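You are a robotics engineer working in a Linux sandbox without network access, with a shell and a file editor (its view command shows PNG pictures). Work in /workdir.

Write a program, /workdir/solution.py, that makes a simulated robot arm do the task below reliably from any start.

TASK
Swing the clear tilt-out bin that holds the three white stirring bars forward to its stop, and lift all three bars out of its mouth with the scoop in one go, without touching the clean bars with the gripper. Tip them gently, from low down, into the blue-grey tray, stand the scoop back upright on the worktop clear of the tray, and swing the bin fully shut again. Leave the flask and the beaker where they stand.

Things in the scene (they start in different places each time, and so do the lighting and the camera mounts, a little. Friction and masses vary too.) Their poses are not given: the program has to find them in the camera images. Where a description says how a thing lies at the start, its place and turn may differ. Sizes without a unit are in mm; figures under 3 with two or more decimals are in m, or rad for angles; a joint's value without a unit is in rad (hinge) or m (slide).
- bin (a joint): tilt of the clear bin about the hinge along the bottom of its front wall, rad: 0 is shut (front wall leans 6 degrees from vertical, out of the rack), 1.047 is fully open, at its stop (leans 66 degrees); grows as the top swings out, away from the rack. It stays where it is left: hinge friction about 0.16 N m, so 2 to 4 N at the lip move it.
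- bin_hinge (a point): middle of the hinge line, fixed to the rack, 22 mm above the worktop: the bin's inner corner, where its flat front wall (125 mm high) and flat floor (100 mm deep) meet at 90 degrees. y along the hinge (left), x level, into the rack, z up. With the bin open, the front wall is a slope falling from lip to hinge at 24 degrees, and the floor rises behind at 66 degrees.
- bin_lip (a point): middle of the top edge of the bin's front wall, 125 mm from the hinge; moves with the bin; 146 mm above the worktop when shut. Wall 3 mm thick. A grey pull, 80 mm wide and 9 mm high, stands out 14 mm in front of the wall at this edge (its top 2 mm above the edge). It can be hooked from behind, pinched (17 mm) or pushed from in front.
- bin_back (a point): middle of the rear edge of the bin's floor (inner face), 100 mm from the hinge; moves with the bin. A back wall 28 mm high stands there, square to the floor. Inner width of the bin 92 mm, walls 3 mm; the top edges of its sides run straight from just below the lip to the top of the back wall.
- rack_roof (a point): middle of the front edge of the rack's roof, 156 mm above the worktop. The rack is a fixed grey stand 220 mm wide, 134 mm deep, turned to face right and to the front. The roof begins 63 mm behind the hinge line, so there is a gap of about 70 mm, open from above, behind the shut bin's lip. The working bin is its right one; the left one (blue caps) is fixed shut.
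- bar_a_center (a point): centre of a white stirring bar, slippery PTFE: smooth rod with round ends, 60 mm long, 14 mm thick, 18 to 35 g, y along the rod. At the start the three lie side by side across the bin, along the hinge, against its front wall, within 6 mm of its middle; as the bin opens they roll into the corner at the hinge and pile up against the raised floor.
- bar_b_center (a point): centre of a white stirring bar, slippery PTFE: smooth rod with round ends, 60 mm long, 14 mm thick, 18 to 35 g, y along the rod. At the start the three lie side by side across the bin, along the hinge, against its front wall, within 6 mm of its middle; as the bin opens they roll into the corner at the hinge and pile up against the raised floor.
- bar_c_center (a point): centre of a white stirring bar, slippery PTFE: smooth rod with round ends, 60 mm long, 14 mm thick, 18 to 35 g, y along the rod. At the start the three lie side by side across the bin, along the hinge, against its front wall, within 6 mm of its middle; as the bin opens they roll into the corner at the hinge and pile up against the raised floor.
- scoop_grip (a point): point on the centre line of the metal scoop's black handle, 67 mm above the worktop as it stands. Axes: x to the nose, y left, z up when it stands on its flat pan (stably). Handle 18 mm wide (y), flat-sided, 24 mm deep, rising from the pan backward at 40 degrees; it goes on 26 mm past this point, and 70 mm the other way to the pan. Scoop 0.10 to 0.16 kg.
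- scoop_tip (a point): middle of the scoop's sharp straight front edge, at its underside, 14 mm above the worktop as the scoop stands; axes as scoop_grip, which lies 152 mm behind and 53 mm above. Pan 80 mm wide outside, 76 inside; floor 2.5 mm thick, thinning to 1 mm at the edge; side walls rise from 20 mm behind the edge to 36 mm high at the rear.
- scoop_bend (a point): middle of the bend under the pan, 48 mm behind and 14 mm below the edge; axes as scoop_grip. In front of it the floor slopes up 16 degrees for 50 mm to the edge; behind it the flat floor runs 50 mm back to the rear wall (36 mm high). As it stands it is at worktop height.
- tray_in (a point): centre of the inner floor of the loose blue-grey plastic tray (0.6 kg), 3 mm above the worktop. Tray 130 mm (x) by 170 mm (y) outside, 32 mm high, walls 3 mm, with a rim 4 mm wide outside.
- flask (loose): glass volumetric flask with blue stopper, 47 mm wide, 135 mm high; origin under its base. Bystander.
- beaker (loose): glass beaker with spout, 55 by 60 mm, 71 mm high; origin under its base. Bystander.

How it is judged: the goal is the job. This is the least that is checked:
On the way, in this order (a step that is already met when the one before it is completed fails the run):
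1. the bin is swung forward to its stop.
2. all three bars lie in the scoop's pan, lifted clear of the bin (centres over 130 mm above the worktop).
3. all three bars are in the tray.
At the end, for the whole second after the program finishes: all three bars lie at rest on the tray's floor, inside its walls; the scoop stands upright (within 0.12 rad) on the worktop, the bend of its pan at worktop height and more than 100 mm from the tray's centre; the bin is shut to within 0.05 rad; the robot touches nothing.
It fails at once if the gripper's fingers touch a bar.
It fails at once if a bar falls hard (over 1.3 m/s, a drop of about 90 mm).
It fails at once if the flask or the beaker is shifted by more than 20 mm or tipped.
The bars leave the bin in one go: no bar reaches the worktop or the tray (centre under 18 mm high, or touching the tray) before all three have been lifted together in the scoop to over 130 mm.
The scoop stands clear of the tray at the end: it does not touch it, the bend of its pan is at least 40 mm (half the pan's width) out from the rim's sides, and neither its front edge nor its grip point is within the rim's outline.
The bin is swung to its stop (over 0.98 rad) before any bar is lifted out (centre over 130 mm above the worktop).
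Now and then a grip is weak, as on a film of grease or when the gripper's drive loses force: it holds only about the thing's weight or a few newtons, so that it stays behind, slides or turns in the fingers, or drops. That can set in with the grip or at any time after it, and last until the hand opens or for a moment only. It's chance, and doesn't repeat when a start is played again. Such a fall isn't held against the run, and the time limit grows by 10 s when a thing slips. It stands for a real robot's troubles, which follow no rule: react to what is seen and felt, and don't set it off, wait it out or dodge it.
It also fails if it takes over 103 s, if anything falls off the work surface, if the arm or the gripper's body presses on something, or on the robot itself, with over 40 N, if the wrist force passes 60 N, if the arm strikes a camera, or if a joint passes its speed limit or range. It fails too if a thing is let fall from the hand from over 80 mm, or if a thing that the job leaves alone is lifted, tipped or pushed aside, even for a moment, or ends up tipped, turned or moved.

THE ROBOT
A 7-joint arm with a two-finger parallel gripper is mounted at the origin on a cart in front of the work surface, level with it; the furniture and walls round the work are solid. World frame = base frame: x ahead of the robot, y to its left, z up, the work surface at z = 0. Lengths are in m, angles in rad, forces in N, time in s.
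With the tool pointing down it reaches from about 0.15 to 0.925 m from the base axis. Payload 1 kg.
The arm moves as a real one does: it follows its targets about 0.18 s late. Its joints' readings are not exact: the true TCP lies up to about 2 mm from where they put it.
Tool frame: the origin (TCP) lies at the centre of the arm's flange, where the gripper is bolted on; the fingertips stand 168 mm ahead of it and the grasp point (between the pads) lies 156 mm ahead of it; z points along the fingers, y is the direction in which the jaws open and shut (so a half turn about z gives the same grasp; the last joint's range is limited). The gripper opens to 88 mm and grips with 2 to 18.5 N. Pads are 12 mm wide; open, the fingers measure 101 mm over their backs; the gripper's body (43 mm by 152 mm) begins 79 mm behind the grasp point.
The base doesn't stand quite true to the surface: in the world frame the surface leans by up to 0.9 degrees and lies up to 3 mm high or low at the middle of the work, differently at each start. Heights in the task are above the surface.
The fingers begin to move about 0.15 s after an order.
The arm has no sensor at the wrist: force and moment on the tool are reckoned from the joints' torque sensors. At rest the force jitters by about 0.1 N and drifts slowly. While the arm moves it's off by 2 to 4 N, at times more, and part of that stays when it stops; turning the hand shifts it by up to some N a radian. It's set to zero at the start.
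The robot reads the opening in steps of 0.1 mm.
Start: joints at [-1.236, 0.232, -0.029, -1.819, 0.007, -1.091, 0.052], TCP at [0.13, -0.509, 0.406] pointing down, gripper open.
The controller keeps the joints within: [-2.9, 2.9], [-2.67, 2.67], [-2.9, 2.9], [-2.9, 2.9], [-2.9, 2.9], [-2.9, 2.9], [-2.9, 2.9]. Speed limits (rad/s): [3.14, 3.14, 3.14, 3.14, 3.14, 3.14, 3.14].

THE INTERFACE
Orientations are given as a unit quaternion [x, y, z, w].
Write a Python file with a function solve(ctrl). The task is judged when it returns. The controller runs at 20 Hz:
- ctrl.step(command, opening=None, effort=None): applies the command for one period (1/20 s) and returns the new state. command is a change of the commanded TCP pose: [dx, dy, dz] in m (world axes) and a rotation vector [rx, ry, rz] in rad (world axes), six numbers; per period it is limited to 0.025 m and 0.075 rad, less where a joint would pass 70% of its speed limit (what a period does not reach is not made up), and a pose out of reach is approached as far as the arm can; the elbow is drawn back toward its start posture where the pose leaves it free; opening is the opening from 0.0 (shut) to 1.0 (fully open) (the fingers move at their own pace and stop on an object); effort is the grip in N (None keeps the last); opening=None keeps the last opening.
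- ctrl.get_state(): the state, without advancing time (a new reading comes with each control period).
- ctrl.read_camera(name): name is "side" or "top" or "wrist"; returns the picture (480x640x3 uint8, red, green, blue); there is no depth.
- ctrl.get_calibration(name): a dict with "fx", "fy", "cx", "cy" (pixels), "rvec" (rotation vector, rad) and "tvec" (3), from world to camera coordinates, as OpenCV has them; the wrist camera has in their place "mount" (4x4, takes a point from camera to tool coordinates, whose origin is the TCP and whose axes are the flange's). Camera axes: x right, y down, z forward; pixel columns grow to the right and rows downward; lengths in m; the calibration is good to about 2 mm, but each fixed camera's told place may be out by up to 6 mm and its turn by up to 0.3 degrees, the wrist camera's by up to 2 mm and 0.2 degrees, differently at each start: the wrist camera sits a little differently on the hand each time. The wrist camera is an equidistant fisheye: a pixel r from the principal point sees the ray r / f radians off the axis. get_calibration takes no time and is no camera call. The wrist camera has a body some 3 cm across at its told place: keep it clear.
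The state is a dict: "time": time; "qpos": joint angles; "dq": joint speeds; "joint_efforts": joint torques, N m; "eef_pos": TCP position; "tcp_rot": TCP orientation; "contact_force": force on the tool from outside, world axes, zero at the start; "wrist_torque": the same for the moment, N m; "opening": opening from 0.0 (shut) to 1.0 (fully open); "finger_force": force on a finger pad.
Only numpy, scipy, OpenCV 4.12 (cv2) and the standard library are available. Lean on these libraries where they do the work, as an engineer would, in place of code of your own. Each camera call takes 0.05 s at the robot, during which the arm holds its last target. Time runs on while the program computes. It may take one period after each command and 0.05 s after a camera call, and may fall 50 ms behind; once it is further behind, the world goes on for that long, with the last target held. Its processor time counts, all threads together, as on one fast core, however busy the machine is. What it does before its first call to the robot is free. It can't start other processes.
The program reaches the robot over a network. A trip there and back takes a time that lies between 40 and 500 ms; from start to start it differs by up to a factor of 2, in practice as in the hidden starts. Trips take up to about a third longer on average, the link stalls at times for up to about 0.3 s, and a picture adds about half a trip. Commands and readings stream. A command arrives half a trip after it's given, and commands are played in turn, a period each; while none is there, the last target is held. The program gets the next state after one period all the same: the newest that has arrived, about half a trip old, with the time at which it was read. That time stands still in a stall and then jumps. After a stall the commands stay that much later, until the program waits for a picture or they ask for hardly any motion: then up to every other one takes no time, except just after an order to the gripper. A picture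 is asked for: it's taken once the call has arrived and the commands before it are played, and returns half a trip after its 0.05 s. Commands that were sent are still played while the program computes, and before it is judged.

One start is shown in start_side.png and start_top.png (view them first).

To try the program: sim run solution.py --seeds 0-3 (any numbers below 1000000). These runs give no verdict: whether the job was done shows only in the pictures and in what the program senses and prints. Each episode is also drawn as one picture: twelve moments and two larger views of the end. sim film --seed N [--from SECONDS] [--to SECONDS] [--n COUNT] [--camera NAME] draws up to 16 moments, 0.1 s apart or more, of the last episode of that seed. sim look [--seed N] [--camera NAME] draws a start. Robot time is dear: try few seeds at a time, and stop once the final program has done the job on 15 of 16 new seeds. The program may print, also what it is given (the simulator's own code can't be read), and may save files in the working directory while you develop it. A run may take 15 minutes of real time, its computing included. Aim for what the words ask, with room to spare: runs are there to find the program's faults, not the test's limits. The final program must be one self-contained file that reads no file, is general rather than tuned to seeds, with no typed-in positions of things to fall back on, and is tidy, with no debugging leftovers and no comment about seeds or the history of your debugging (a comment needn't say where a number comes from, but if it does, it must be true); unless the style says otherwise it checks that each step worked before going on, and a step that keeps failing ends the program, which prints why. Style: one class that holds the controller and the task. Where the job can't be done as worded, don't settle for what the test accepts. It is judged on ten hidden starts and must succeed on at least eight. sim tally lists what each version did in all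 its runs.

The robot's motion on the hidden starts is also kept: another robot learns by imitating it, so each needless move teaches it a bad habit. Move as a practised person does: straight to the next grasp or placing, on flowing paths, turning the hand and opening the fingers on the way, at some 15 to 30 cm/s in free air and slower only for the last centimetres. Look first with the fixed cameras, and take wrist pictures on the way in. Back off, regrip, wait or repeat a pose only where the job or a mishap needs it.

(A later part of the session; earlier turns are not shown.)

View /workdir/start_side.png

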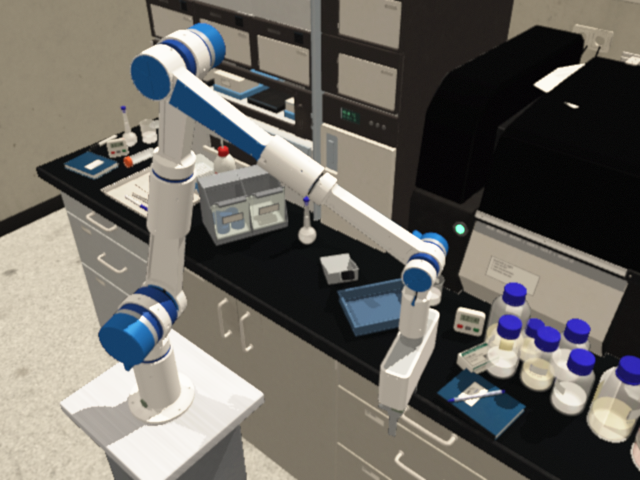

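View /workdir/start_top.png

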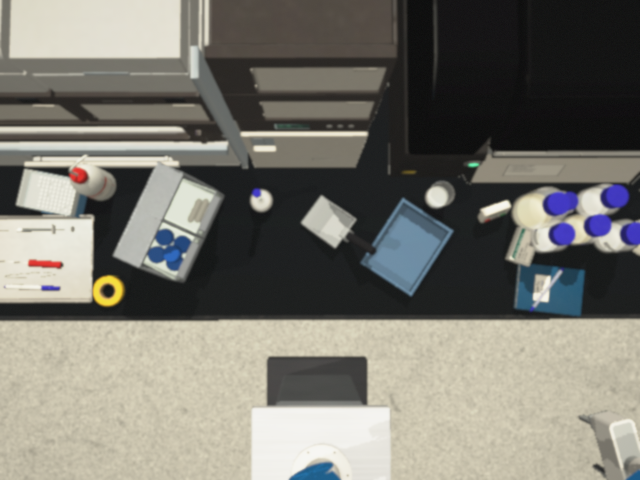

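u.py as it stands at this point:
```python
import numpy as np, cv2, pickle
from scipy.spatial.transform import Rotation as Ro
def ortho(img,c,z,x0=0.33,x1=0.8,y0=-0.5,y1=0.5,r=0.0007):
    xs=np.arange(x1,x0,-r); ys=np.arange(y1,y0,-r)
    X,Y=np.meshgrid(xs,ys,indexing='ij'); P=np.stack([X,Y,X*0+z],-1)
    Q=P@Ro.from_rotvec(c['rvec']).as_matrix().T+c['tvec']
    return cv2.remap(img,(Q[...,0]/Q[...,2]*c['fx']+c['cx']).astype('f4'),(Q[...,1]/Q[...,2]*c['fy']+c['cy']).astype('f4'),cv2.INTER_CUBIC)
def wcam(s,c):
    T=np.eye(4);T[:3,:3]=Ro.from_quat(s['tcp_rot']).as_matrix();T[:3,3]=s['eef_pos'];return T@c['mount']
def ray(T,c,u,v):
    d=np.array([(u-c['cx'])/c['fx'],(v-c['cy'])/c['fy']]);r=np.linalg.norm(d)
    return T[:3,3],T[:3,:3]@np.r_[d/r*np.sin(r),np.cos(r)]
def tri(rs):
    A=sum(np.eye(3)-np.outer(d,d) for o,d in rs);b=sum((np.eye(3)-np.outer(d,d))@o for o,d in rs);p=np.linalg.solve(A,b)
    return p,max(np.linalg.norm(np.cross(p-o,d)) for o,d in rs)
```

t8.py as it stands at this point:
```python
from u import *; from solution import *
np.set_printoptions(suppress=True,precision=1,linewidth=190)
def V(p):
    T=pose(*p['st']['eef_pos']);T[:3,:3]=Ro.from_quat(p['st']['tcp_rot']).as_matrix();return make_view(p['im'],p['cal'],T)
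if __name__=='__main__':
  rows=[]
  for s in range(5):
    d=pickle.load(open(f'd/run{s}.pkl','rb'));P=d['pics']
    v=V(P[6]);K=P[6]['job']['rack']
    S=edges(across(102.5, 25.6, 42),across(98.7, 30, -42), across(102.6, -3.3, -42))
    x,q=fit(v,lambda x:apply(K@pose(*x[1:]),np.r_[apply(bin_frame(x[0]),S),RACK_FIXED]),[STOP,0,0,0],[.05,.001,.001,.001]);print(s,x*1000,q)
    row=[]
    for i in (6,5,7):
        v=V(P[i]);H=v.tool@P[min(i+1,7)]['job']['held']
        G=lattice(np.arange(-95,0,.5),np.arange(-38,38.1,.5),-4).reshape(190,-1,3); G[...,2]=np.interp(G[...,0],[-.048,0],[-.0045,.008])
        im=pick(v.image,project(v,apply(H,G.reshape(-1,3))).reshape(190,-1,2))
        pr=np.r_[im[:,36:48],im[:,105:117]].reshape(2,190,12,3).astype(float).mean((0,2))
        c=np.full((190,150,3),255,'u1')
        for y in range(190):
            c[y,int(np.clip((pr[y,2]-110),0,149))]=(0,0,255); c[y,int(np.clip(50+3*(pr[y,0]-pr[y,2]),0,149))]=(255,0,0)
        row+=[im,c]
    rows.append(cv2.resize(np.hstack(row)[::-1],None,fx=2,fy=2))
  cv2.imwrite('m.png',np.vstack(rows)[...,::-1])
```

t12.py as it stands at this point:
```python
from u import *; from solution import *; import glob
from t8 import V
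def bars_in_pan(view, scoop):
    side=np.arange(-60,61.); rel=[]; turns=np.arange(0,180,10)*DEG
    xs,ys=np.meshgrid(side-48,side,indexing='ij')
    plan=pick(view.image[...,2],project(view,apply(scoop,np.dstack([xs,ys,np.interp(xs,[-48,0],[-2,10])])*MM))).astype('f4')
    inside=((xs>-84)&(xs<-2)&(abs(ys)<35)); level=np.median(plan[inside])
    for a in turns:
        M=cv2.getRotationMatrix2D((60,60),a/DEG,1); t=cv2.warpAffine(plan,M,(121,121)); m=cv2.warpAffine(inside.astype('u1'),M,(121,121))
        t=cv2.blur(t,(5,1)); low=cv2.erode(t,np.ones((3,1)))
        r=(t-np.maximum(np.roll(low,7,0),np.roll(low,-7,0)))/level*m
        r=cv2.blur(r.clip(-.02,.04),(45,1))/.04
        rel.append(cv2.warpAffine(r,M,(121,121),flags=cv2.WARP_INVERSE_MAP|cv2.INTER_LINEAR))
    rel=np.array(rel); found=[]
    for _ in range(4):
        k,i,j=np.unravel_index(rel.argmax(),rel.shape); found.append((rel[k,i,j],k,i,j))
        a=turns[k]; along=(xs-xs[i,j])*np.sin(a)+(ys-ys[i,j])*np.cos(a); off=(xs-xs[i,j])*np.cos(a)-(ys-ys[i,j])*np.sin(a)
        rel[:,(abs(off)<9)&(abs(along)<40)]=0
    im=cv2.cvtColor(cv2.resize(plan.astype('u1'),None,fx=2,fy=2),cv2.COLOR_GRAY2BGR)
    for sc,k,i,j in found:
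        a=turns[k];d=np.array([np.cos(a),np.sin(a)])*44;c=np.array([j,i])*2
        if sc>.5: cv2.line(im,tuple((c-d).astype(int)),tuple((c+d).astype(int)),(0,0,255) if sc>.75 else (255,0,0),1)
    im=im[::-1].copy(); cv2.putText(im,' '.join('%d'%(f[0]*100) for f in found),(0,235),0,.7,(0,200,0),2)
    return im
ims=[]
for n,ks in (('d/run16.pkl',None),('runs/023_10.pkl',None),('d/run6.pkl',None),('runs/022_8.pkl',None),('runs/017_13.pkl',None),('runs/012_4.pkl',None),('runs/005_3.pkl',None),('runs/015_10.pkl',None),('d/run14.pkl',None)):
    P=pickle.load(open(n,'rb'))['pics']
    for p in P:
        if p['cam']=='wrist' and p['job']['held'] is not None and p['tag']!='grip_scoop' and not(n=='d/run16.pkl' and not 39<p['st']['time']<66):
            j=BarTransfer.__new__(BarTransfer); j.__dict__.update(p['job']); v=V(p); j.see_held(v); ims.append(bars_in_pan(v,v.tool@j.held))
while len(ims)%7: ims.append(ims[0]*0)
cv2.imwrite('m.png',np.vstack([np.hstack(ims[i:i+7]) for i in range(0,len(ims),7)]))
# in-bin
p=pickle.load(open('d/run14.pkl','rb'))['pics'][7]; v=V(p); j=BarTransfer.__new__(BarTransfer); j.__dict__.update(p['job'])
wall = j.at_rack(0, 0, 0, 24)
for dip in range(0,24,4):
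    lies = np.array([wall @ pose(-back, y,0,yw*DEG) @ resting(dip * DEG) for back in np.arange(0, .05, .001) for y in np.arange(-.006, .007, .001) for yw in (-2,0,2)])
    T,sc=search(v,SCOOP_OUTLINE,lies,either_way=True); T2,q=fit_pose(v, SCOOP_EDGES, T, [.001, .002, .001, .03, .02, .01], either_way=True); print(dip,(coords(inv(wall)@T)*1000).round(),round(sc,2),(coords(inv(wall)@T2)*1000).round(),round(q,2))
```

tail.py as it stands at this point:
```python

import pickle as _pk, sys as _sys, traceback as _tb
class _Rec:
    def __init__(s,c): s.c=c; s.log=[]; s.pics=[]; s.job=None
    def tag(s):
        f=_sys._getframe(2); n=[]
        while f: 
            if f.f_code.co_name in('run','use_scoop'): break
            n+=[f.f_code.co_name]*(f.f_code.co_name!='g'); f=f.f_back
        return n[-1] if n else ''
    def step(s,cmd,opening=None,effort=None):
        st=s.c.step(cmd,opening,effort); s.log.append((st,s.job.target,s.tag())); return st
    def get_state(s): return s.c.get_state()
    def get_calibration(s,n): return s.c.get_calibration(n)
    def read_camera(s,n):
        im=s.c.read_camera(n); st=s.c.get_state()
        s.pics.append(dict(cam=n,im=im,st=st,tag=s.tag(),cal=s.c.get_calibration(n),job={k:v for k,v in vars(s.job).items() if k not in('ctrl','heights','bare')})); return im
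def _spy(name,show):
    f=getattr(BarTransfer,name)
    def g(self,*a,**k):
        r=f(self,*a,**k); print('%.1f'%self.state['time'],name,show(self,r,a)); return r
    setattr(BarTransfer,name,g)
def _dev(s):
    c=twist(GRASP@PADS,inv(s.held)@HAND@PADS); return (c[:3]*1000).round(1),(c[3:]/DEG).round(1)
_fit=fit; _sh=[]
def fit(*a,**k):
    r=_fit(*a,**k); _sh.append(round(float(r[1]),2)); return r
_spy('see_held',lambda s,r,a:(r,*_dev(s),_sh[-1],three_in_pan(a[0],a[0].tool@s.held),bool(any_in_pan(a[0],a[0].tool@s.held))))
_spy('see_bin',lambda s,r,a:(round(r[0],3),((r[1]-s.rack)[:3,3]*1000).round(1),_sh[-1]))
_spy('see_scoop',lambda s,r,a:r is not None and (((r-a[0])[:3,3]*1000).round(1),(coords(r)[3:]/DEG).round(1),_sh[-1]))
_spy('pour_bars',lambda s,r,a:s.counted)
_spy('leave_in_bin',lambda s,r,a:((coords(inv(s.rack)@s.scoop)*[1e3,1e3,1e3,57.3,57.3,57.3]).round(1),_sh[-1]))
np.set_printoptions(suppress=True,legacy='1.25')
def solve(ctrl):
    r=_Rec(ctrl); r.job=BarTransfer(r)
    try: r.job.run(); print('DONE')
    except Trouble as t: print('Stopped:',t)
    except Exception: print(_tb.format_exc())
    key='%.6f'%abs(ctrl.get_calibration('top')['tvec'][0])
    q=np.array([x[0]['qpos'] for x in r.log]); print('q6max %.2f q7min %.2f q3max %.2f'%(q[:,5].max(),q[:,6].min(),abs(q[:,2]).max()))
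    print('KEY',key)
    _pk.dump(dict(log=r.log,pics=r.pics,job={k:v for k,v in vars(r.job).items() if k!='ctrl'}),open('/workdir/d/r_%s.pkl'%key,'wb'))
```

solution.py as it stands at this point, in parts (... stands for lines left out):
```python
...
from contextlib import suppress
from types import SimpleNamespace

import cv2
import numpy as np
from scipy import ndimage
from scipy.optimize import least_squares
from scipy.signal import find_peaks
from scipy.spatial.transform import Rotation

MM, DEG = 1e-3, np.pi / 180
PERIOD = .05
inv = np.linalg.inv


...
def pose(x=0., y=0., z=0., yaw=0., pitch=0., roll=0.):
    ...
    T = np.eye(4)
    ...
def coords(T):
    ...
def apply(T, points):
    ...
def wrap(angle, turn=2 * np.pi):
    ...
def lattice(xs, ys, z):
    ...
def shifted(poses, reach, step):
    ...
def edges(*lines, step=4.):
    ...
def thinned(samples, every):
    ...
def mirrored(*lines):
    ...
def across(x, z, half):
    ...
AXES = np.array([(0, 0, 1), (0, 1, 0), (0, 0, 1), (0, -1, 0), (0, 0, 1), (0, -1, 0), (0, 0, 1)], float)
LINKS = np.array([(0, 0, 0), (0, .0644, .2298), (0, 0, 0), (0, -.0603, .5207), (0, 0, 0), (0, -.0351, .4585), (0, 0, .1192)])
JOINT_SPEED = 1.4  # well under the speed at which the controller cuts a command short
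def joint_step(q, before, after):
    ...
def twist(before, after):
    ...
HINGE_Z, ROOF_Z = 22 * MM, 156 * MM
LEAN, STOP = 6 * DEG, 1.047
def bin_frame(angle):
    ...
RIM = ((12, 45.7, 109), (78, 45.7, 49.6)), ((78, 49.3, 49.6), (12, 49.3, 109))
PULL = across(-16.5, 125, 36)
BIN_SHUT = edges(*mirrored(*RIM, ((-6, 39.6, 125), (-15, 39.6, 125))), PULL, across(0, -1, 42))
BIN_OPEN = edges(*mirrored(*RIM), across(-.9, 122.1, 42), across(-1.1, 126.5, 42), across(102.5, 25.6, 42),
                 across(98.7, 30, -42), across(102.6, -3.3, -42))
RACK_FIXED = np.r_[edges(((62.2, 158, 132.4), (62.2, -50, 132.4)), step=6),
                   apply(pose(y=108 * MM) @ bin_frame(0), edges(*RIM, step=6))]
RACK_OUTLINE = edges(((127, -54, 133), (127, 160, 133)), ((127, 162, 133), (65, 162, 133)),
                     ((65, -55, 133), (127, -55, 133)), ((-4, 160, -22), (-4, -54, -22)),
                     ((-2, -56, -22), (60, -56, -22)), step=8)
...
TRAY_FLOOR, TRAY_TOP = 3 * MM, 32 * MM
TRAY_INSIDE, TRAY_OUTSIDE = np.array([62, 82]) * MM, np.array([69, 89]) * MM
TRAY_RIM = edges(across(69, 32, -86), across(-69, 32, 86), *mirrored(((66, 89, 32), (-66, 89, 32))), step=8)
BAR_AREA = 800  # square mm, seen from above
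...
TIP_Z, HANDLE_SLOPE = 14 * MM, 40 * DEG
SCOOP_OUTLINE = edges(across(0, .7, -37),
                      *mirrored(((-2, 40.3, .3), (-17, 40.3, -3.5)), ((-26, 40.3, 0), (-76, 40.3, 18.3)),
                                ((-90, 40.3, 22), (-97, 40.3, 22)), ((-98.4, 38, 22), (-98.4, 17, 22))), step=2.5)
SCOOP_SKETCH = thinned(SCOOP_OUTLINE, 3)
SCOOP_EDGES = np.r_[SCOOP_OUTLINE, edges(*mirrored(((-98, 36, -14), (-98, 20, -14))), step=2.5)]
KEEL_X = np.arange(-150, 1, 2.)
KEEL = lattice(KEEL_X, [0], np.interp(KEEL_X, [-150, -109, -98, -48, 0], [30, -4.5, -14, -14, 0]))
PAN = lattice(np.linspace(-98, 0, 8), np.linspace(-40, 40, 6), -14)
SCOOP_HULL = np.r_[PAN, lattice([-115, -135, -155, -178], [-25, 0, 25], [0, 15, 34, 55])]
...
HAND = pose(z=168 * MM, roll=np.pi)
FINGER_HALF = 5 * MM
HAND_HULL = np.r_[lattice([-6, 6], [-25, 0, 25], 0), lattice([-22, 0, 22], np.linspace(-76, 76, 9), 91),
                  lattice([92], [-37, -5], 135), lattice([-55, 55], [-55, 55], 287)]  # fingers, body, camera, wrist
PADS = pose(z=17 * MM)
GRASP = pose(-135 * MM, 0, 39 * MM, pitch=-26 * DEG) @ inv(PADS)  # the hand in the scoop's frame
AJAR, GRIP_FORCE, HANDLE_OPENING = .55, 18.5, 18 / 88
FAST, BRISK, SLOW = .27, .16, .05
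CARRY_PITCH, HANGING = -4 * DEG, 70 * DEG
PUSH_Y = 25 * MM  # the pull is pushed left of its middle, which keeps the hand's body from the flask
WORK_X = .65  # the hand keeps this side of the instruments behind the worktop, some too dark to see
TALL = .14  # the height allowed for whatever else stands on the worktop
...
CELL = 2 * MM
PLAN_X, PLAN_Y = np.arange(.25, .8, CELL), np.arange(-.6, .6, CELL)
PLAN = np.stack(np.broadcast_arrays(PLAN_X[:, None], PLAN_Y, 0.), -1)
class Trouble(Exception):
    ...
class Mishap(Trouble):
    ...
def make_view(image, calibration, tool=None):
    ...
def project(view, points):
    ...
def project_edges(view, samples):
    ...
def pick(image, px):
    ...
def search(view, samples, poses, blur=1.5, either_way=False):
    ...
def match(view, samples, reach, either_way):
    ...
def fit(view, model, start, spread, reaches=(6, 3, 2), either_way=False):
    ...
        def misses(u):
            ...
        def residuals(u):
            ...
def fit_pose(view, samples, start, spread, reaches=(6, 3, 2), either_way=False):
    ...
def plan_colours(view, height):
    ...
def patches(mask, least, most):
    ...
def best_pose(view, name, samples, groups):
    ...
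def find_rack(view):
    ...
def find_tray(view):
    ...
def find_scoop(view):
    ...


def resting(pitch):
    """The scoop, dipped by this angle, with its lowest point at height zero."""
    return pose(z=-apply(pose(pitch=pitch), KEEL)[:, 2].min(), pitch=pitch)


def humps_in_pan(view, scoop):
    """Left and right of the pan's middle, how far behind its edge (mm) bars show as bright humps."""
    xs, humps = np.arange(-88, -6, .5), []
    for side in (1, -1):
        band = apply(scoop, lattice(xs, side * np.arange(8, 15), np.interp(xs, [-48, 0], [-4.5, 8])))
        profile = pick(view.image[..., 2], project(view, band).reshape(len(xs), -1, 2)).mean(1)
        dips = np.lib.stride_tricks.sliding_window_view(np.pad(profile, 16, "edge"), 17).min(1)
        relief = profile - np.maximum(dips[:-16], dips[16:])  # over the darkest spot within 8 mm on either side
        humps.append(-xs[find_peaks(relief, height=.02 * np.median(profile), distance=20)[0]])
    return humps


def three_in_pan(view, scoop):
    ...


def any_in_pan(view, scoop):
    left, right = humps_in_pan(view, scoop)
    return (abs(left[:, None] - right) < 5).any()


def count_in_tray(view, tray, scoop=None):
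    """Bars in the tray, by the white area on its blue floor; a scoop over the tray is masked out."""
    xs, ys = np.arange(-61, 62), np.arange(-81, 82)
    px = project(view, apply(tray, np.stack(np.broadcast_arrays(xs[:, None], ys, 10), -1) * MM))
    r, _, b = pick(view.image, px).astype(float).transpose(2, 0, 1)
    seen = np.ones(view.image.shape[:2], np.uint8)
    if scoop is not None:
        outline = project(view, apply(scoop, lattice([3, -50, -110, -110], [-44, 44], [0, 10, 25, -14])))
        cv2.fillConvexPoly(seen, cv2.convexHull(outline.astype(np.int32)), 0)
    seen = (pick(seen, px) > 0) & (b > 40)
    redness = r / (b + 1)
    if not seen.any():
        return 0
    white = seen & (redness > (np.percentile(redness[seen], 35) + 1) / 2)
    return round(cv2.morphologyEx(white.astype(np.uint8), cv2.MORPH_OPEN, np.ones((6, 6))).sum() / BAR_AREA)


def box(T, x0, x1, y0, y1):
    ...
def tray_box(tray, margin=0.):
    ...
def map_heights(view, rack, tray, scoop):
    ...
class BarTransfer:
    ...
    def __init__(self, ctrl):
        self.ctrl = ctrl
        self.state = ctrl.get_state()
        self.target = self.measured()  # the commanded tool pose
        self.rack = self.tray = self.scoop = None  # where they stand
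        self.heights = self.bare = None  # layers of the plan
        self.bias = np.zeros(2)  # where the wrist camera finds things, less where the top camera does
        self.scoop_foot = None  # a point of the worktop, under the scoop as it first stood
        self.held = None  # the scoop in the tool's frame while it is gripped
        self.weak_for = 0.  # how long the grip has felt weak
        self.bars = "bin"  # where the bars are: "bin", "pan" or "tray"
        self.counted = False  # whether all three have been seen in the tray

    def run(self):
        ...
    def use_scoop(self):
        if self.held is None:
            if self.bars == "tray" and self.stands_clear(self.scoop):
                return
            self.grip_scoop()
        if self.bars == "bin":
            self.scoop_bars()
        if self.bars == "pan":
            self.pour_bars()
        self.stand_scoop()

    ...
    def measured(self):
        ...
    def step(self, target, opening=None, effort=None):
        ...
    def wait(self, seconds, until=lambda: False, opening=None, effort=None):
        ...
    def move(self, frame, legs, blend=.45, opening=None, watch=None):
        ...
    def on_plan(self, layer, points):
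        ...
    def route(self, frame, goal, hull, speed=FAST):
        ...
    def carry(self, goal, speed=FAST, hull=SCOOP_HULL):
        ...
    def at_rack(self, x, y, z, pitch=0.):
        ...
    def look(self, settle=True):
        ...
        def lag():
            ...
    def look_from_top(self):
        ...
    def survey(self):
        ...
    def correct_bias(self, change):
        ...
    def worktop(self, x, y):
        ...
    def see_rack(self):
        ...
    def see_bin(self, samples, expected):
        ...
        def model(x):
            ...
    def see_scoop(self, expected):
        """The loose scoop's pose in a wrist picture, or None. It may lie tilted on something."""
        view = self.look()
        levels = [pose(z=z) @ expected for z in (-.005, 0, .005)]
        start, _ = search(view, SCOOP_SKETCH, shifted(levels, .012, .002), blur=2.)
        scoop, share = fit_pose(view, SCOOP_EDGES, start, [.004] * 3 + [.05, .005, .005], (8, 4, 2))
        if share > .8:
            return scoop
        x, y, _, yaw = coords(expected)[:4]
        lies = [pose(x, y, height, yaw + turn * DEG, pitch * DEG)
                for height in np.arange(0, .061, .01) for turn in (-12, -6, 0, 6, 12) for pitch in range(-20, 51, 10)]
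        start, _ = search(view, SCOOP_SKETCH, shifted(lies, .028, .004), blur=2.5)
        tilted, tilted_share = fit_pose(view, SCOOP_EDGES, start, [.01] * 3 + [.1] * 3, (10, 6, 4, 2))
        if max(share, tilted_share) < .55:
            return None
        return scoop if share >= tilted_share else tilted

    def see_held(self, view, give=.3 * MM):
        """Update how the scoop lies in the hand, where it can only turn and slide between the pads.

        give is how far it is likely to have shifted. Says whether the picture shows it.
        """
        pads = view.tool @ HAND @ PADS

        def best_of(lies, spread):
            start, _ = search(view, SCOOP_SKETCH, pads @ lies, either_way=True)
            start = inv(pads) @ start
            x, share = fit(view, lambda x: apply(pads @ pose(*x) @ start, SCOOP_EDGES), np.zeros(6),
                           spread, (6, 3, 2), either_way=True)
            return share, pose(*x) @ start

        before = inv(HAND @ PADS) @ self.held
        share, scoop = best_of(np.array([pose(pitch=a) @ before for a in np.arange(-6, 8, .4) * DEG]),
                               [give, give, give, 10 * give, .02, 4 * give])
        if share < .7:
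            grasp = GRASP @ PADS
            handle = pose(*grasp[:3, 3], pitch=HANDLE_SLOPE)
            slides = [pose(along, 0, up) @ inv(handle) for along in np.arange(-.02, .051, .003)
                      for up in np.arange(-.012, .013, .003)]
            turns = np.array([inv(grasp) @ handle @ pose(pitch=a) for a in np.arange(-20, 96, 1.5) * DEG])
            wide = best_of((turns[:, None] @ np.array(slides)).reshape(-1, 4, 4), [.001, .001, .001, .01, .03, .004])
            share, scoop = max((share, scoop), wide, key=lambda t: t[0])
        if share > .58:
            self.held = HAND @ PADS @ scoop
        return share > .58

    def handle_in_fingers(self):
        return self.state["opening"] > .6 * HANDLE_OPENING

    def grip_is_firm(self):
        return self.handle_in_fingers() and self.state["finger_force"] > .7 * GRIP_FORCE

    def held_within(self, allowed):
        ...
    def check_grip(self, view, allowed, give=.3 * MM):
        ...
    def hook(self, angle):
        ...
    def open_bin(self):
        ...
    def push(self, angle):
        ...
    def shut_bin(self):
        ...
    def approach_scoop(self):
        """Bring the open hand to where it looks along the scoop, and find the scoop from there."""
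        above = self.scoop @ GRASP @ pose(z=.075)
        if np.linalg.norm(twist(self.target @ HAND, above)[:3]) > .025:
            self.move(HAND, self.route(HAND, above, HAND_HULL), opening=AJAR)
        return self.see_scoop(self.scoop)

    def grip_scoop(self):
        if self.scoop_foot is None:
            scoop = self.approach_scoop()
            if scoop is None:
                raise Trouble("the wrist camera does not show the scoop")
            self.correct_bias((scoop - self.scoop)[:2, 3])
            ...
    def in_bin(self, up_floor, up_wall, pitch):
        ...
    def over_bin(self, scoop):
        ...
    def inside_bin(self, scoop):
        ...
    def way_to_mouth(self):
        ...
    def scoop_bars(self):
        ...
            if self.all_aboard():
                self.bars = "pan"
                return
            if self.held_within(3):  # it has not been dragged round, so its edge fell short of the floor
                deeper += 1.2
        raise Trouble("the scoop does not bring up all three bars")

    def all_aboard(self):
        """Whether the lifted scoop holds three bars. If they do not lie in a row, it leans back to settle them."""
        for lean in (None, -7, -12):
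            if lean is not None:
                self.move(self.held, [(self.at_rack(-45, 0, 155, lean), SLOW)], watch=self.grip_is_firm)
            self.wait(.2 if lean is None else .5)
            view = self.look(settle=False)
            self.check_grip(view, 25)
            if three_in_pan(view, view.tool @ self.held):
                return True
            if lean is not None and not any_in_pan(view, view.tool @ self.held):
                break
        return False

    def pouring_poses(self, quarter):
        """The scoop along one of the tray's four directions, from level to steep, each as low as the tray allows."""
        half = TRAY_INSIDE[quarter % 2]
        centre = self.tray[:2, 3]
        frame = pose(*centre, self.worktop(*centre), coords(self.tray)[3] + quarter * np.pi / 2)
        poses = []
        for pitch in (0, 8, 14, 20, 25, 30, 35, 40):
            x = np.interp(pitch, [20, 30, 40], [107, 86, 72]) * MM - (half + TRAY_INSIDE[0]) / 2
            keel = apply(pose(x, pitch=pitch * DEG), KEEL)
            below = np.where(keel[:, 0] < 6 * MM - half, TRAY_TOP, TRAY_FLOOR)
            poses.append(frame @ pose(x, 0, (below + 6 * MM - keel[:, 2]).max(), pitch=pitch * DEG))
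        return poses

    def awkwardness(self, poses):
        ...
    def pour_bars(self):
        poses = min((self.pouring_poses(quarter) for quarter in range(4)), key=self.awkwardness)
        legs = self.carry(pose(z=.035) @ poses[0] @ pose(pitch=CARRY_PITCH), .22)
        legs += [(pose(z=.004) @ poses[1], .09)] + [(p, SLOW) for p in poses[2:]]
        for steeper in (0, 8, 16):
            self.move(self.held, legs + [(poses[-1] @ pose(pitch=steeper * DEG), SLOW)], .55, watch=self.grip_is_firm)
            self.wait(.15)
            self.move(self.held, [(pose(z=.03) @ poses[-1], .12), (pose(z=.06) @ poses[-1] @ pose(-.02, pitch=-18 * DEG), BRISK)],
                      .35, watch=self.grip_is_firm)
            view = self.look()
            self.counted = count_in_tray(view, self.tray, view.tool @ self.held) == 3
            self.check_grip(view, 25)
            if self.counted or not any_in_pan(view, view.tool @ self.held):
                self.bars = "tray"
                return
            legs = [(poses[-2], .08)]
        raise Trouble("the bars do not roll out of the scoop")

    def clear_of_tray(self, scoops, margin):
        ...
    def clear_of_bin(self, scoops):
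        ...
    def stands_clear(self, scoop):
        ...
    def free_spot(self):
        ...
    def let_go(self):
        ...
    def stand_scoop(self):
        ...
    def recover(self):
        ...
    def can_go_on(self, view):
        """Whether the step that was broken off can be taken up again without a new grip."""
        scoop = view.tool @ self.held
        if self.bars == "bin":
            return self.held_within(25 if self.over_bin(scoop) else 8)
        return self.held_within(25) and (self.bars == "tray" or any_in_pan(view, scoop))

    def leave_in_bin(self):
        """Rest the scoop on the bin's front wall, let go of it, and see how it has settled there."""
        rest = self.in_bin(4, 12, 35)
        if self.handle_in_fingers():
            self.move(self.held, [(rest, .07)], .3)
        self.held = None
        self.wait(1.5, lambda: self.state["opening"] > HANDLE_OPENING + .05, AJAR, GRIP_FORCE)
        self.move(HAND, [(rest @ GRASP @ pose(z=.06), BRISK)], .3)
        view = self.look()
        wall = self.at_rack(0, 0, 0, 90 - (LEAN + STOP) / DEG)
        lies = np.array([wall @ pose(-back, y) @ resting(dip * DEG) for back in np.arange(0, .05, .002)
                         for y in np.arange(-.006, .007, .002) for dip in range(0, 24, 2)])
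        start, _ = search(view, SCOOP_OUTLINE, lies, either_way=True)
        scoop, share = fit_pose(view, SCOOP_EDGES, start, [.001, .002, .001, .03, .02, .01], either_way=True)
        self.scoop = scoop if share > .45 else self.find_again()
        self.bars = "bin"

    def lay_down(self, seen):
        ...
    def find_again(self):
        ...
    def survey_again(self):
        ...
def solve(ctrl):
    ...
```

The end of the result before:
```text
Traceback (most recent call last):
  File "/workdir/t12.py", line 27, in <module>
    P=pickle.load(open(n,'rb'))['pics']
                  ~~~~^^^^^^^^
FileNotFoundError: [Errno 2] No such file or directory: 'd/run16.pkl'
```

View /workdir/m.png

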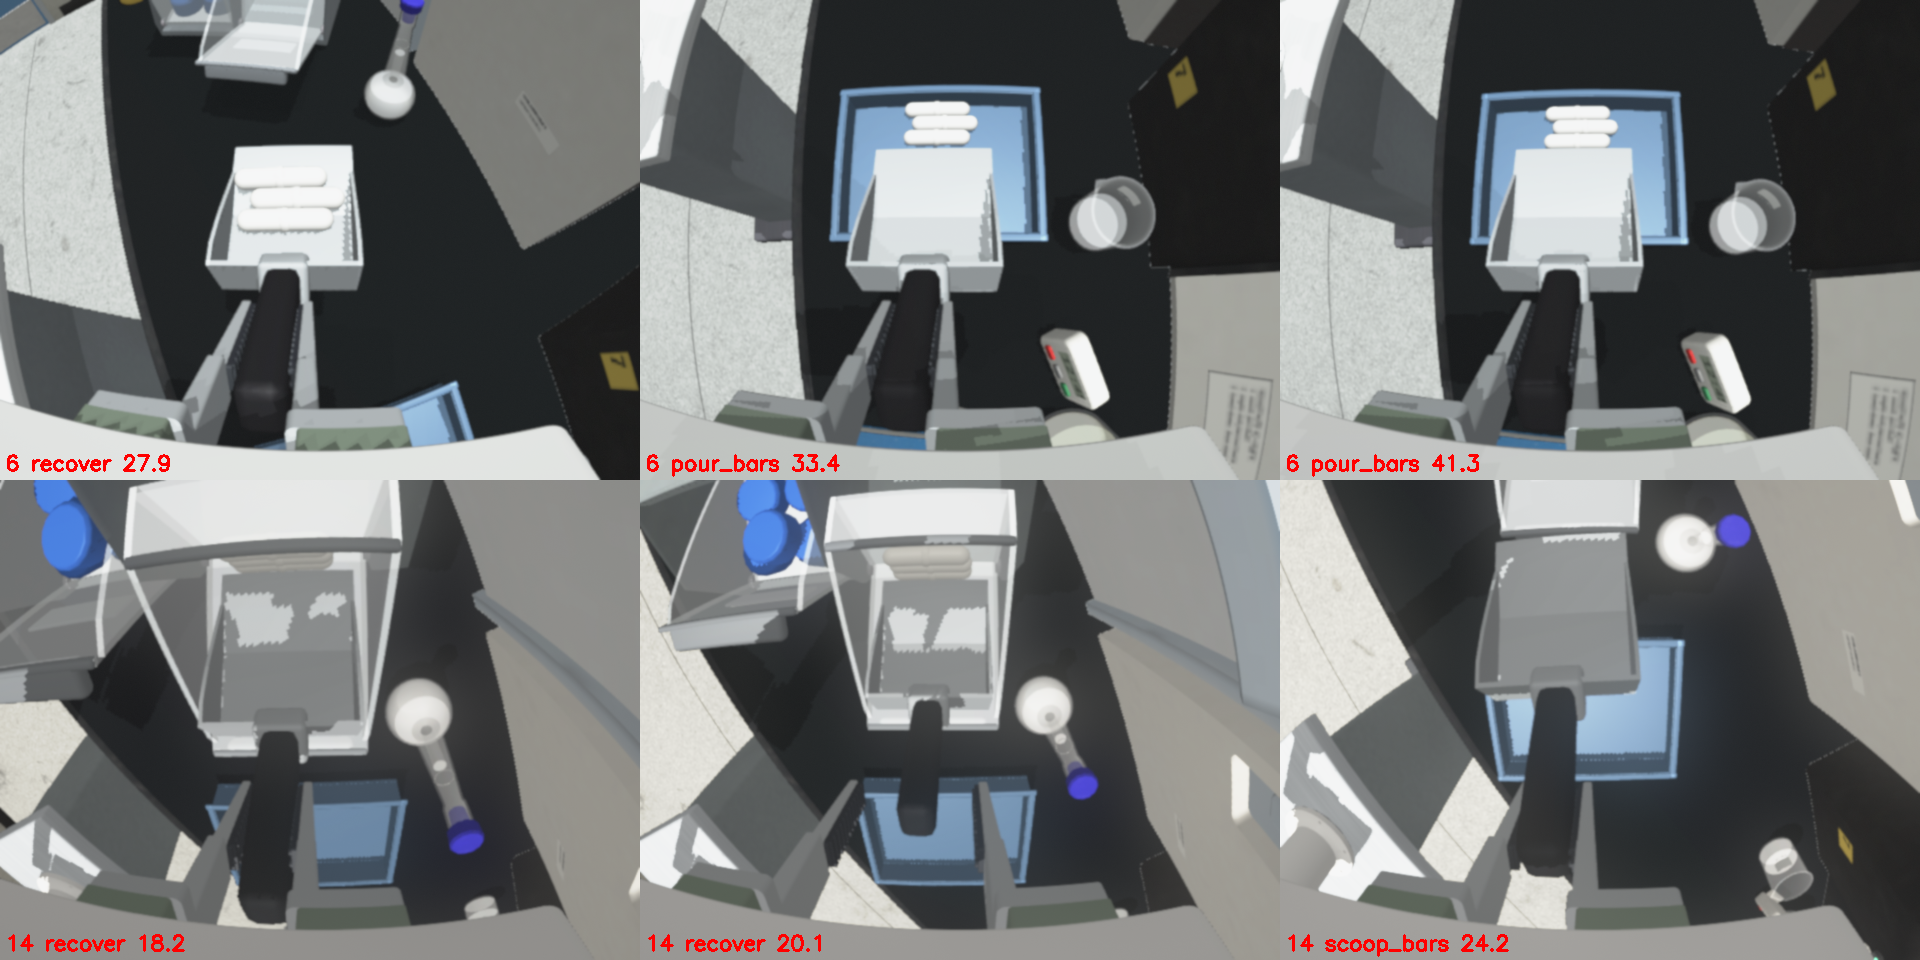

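```bash
cd /workdir; sed -i "s/(('d\/run16.pkl',None),/(/" t12.py; sed -i 's/except Exception: print/except BaseException: print/' tail.py; python3 t12.py
```

View /workdir/m.png

```text
0 [-26.  -6.  14.  -0.   0.   0.] 0.39 [-27.  -7.  14.   4.  35.   3.] 0.52
4 [-15.   3.  11.  -0.  70.   0.] 0.4 [-14.   3.  11.  -3.  46.  -3.] 0.6
8 [-30.  -6.   7.  -0. 140.   0.] 0.38 [-30.  -7.   7.   0. 124.  -1.] 0.37
12 [-34.  -6.   4.  -0. 209.   0.] 0.43 [-35.  -7.   2.  -2. 258.  -2.] 0.39
16 [-35.  -6.   0.  -0. 279.   0.] 0.45 [-35.  -7.   0.  -1. 271.  -0.] 0.51
20 [-35.  -6.   0.  -0. 349.   0.] 0.44 [-35.  -7.  -0.  -2. 350.  -1.] 0.49
```

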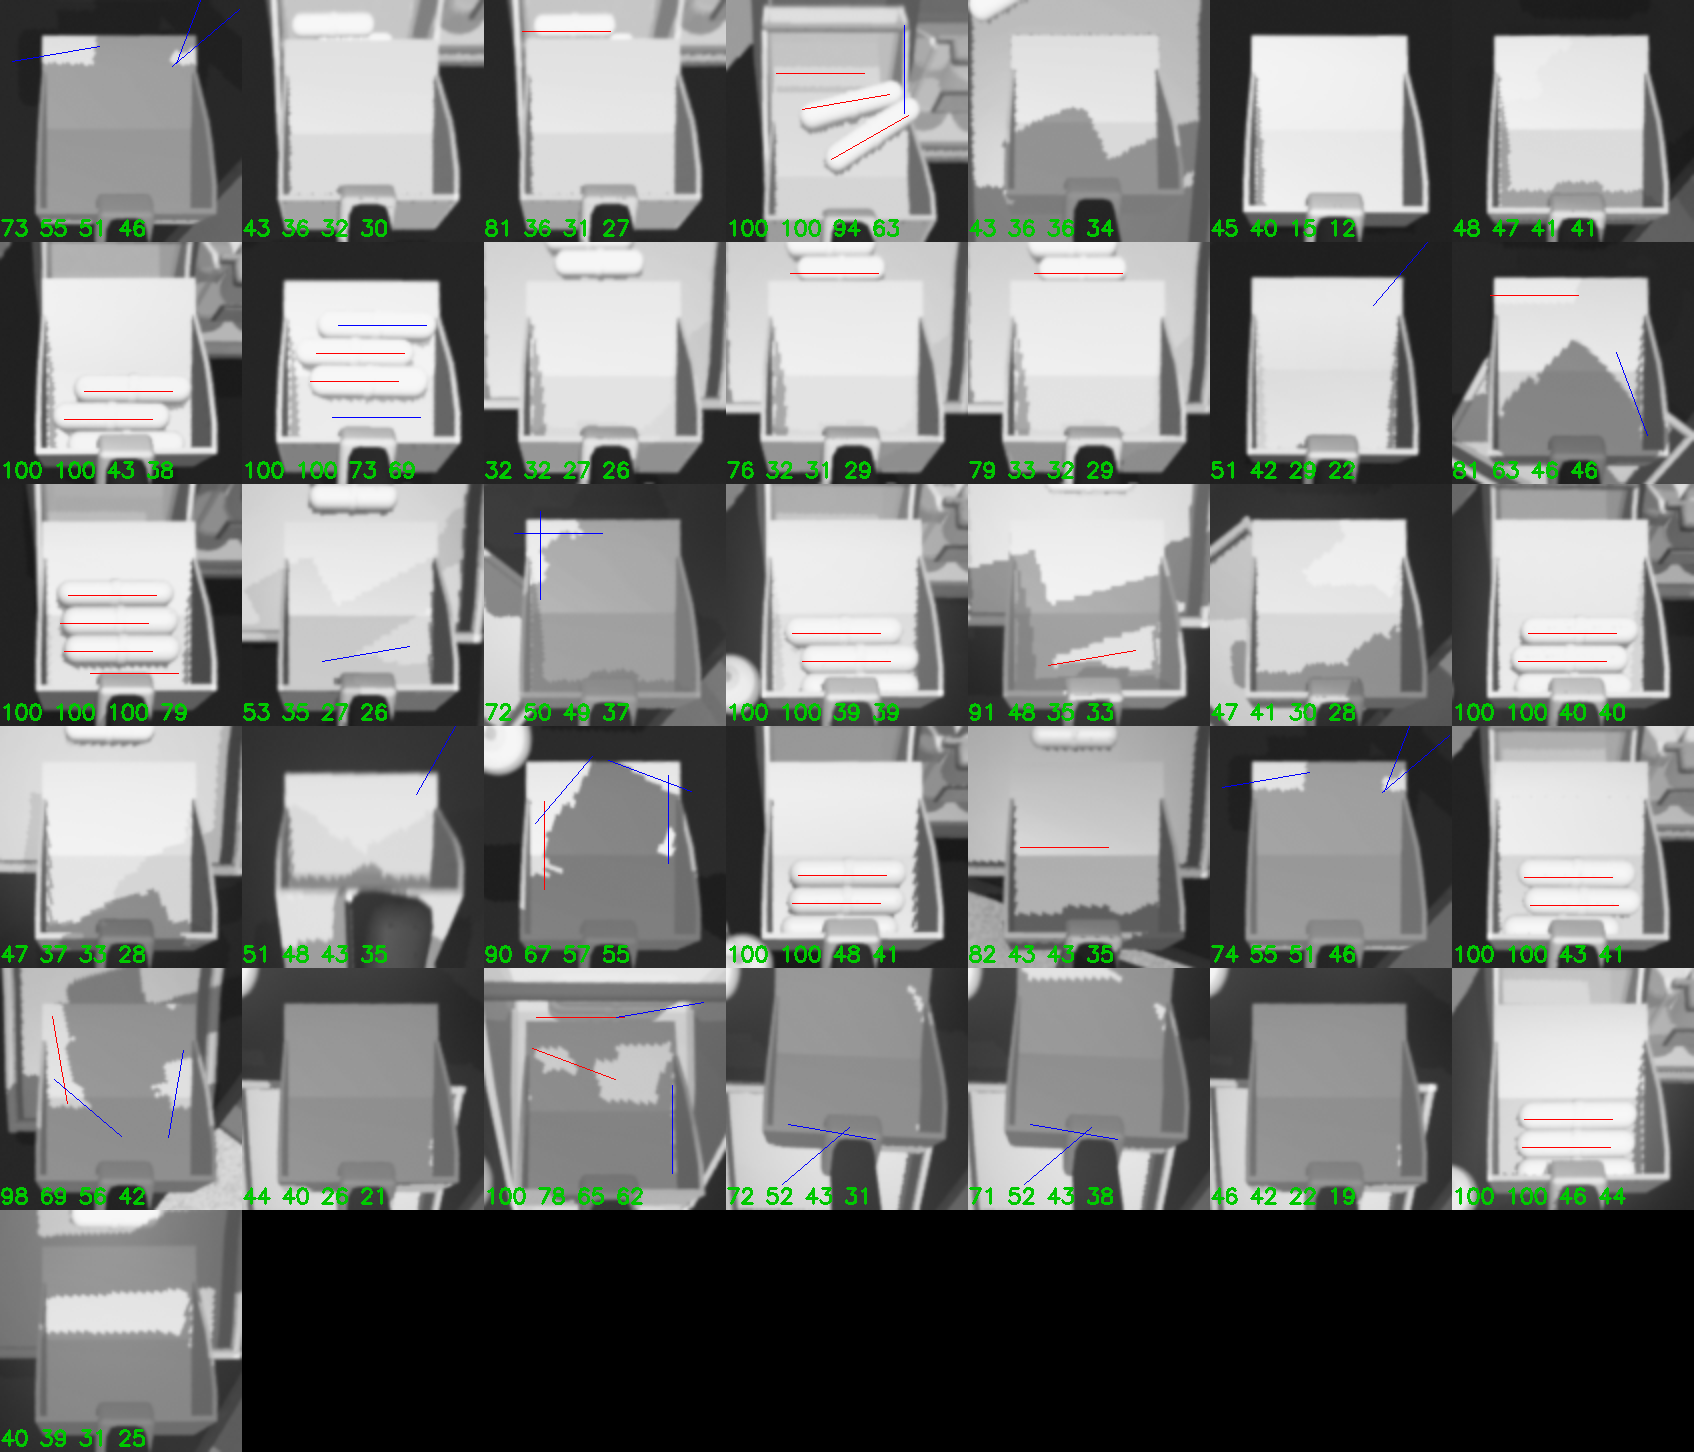

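```bash
cd /workdir; python3 - <<'E'
s=open('solution.py').read()
def rep(a,b):
    global s
    assert s.count(a)==1,(s.count(a),a); s=s.replace(a,b)
def cut(a,b,new):
    global s
    i=s.index(a); j=s.index(b,i); s=s[:i]+new+s[j:]
rep("from scipy.signal import find_peaks\n","")
cut("def humps_in_pan(","def count_in_tray(",'''def bars_in_pan(view, scoop):
    """The bars that show in the pan as bright ridges, each as (mm behind the edge, turn from crosswise).

    A bar lying along the rear wall is hidden by it.
    """
    xs, ys = np.mgrid[-108:13, -60:61]
    points = np.dstack([xs, ys, np.interp(xs, [-48, 0], [-2, 10])]) * MM
    pan = pick(view.image[..., 2], project(view, apply(scoop, points))).astype(np.float32)
    inside = ((xs > -82) & (xs < -9) & (abs(ys) < 35)).astype(np.uint8)
    pan /= np.median(pan[inside > 0]) + 1
    turns, ridges = np.arange(-90, 90, 10), []
    for turn in turns:
        spin = cv2.getRotationMatrix2D((60, 60), float(turn), 1)
        turned = cv2.blur(cv2.warpAffine(pan, spin, pan.shape), (5, 1))
        dark = cv2.erode(turned, np.ones((3, 1)))
        relief = (turned - np.maximum(np.roll(dark, 7, 0), np.roll(dark, -7, 0))) * cv2.warpAffine(inside, spin, pan.shape)
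        ridge = cv2.blur((relief / .04).clip(-.5, 1), (45, 1))
        ridges.append(cv2.warpAffine(ridge, spin, pan.shape, flags=cv2.WARP_INVERSE_MAP | cv2.INTER_LINEAR))
    ridges, bars = np.array(ridges), []
    ridges += .05 * ndimage.uniform_filter(ridges, 3)  # of equally good places, the middle one
    while ridges.max() > .92:
        k, i, j = np.unravel_index(ridges.argmax(), ridges.shape)
        bars.append((-xs[i, j], turns[k]))
        across_bar = (xs - xs[i, j]) * np.cos(turns[k] * DEG) - (ys - ys[i, j]) * np.sin(turns[k] * DEG)
        ridges[:, abs(across_bar) < 9] = 0
    return bars


''')
cut("    def all_aboard(self):","    def pouring_poses(",'''    def all_aboard(self):
        """Whether the lifted scoop holds all the bars: three in sight, or two before one at the rear wall."""
        self.wait(.2)
        view = self.look(settle=False)
        self.check_grip(view, 25)
        bars = bars_in_pan(view, view.tool @ self.held)
        if len(bars) >= 3 or len(bars) == 2 and any(abs(back - 73) < 5 and abs(turn) <= 10 for back, turn in bars):
            return True
        # Leaning back rolls the hindmost bar out of sight.
        self.move(self.held, [(self.at_rack(-45, 0, 158, -12), SLOW)], watch=self.grip_is_firm)
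        self.wait(.6)
        view = self.look(settle=False)
        self.check_grip(view, 25)
        return len(bars_in_pan(view, view.tool @ self.held)) >= 2

''')
rep("not any_in_pan(view, view.tool @ self.held)","not bars_in_pan(view, view.tool @ self.held)")
rep("any_in_pan(view, scoop))","len(bars_in_pan(view, scoop)) > 0)")
rep("lattice([3, -50, -110, -110]","lattice([1.5, -50, -110, -110]")
rep("np.ones((6, 6))).sum() / BAR_AREA)","np.ones((6, 6))).sum() / BAR_AREA + .15)")
rep("pose(-.02, pitch=-18 * DEG)","pose(-.03, pitch=-18 * DEG)")
rep("""            self.counted = count_in_tray(view, self.tray, view.tool @ self.held) == 3
            self.check_grip(view, 25)
""","""            self.check_grip(view, 25)
            self.counted = count_in_tray(view, self.tray, view.tool @ self.held) >= 3
""")
cut("        if share < .7:\n            grasp","    def handle_in_fingers",'''        if share < .7:
            grasp = GRASP @ PADS
            handle = pose(*grasp[:3, 3], pitch=HANDLE_SLOPE)
            slides = [pose(along, 0, up) @ inv(handle) for along in np.arange(-.03, .051, .003)
                      for up in np.arange(-.015, .016, .003)]
            turns = np.array([inv(grasp) @ handle @ pose(pitch=a) for a in np.arange(-24, 96, 1.5) * DEG])
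            wide = best_of((turns[:, None] @ np.array(slides)).reshape(-1, 4, 4), [.001, .001, .001, .01, .03, .004])
            if wide[0] > share + .12:
                share, scoop = wide
        if share > .52:
            self.held = HAND @ PADS @ scoop
        return share > .52

''')
cut("        lies = [pose(x, y, height, yaw","    def see_held(",'''        ground = 0. if self.scoop_foot is None else self.worktop(x, y)
        lies = [pose(x, y, ground + raised, yaw + turn * DEG) @ resting(dip * DEG)
                for raised in (0, .008, .016, .024, .032) for turn in (-12, -6, 0, 6, 12) for dip in range(-20, 51, 10)]
        start, _ = search(view, SCOOP_SKETCH, shifted(lies, .028, .004), blur=2.5)
        tilted, tilted_share = fit_pose(view, SCOOP_EDGES, start, [.01] * 3 + [.1] * 3, (10, 6, 4, 2))
        if tilted_share > max(share, .7) and apply(tilted, KEEL)[:, 2].min() > ground - .008:
            return tilted
        return scoop if share > .6 else None

''')
cut("        lies = np.array([wall @","        self.bars = \"bin\"\n\n    def lay_down",'''        fits = []
        for dip in range(0, 21, 4):
            lies = np.array([wall @ pose(-back, y) @ resting(dip * DEG)
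                             for back in np.arange(0, .023, .001) for y in np.arange(-.004, .0041, .001)])
            start, _ = search(view, SCOOP_OUTLINE, lies, either_way=True)
            fits.append(fit_pose(view, SCOOP_EDGES, start, [.001, .002, .001, .03, .02, .01], either_way=True))
        scoop, share = max(fits, key=lambda t: t[1])
        self.scoop = scoop if share > .4 else self.find_again()
''')
open('solution.py','w').write(s)
t=open('tail.py').read()
t=t.replace("three_in_pan(a[0],a[0].tool@s.held),bool(any_in_pan(a[0],a[0].tool@s.held))","bars_in_pan(a[0],a[0].tool@s.held)")
open('tail.py','w').write(t)
E
cat > t13.py <<'E'
from u import *; from solution import *; import glob,time
from t8 import V
for n in sorted(glob.glob('runs/*'))[5:]:
    P=pickle.load(open(n,'rb'))['pics']; out=[]
    for p in P:
        if p['cam']=='wrist' and p['job']['held'] is not None and p['tag']!='grip_scoop':
            j=BarTransfer.__new__(BarTransfer); j.__dict__.update(p['job']); v=V(p); ok=j.see_held(v); t=time.time(); b=bars_in_pan(v,v.tool@j.held); t=time.time()-t
            out.append(p['tag'][:2]+('' if ok else '?')+str([(int(x),int(y)) for x,y in b]).replace(' ','')+(str(count_in_tray(v,j.tray,v.tool@j.held)) if p['tag']=='pour_bars' else ''))
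    print(n[5:-4],*out)
print(t)
E
OMP_NUM_THREADS=1 python3 t13.py
```

```text
005_3 sc[(47,-90)] sc[(74,0),(60,0)] po[]3
006_7 sc[] sc[(74,0),(60,0)] po[]3
007_9 sc[] sc[(73,0),(59,0)] po[]3
008_11 sc[] sc[(72,0),(58,0)] po[]3
009_0 re[] sc[] sc[(73,0),(59,0)] po[]3
010_1 sc[] re[] sc[] sc[(74,0),(60,0)] po[]3
011_2 sc[] sc[] re[] sc[] sc[(73,0),(58,0)] po[]3
012_4 sc[] sc[(74,0),(59,0)] po[]3 re[]
013_5 sc[] sc[(74,0),(60,0)] po[]3
014_6 sc[] sc[(74,0),(59,0)] po[]3
015_10 sc[] sc[(75,0),(60,0)] po[(33,-80)]3
016_12 sc[] sc[(74,0),(59,0)] po[]3
017_13 sc[] sc[(74,0),(60,0)] po[(74,10)]3
018_15 sc[] sc[(74,0),(60,0)] po[]3
019_17 sc[] sc[(59,0),(73,0)] po[]3
020_5 re?[] sc[] sc[(74,0),(60,0)] po[]3
021_6 re[] sc[] sc[(74,0),(59,0)] re[(37,0),(52,0)] sc[] sc[] sc[] sc[] sc[] sc[] sc[]
022_8 re[] sc[] sc[(69,0),(55,0),(42,0)] po[]3
023_10 sc[] sc[] sc[] sc?[(52,30),(39,20),(25,0)] re[]
024_6 re[] sc[] sc[(59,0),(74,0)] re[(42,0),(56,0)] po[]3 po[]3 po[]3
025_14 sc[] re[(11,0)] sc?[] re?[] sc[] sc[(75,0),(61,0)] po[]3
026_18 sc[] re[] sc[] re[] sc[] sc[(74,0),(60,0)] po[]3
027_19 sc[] sc[(74,0),(60,0)] re[]
0.008954286575317383
```

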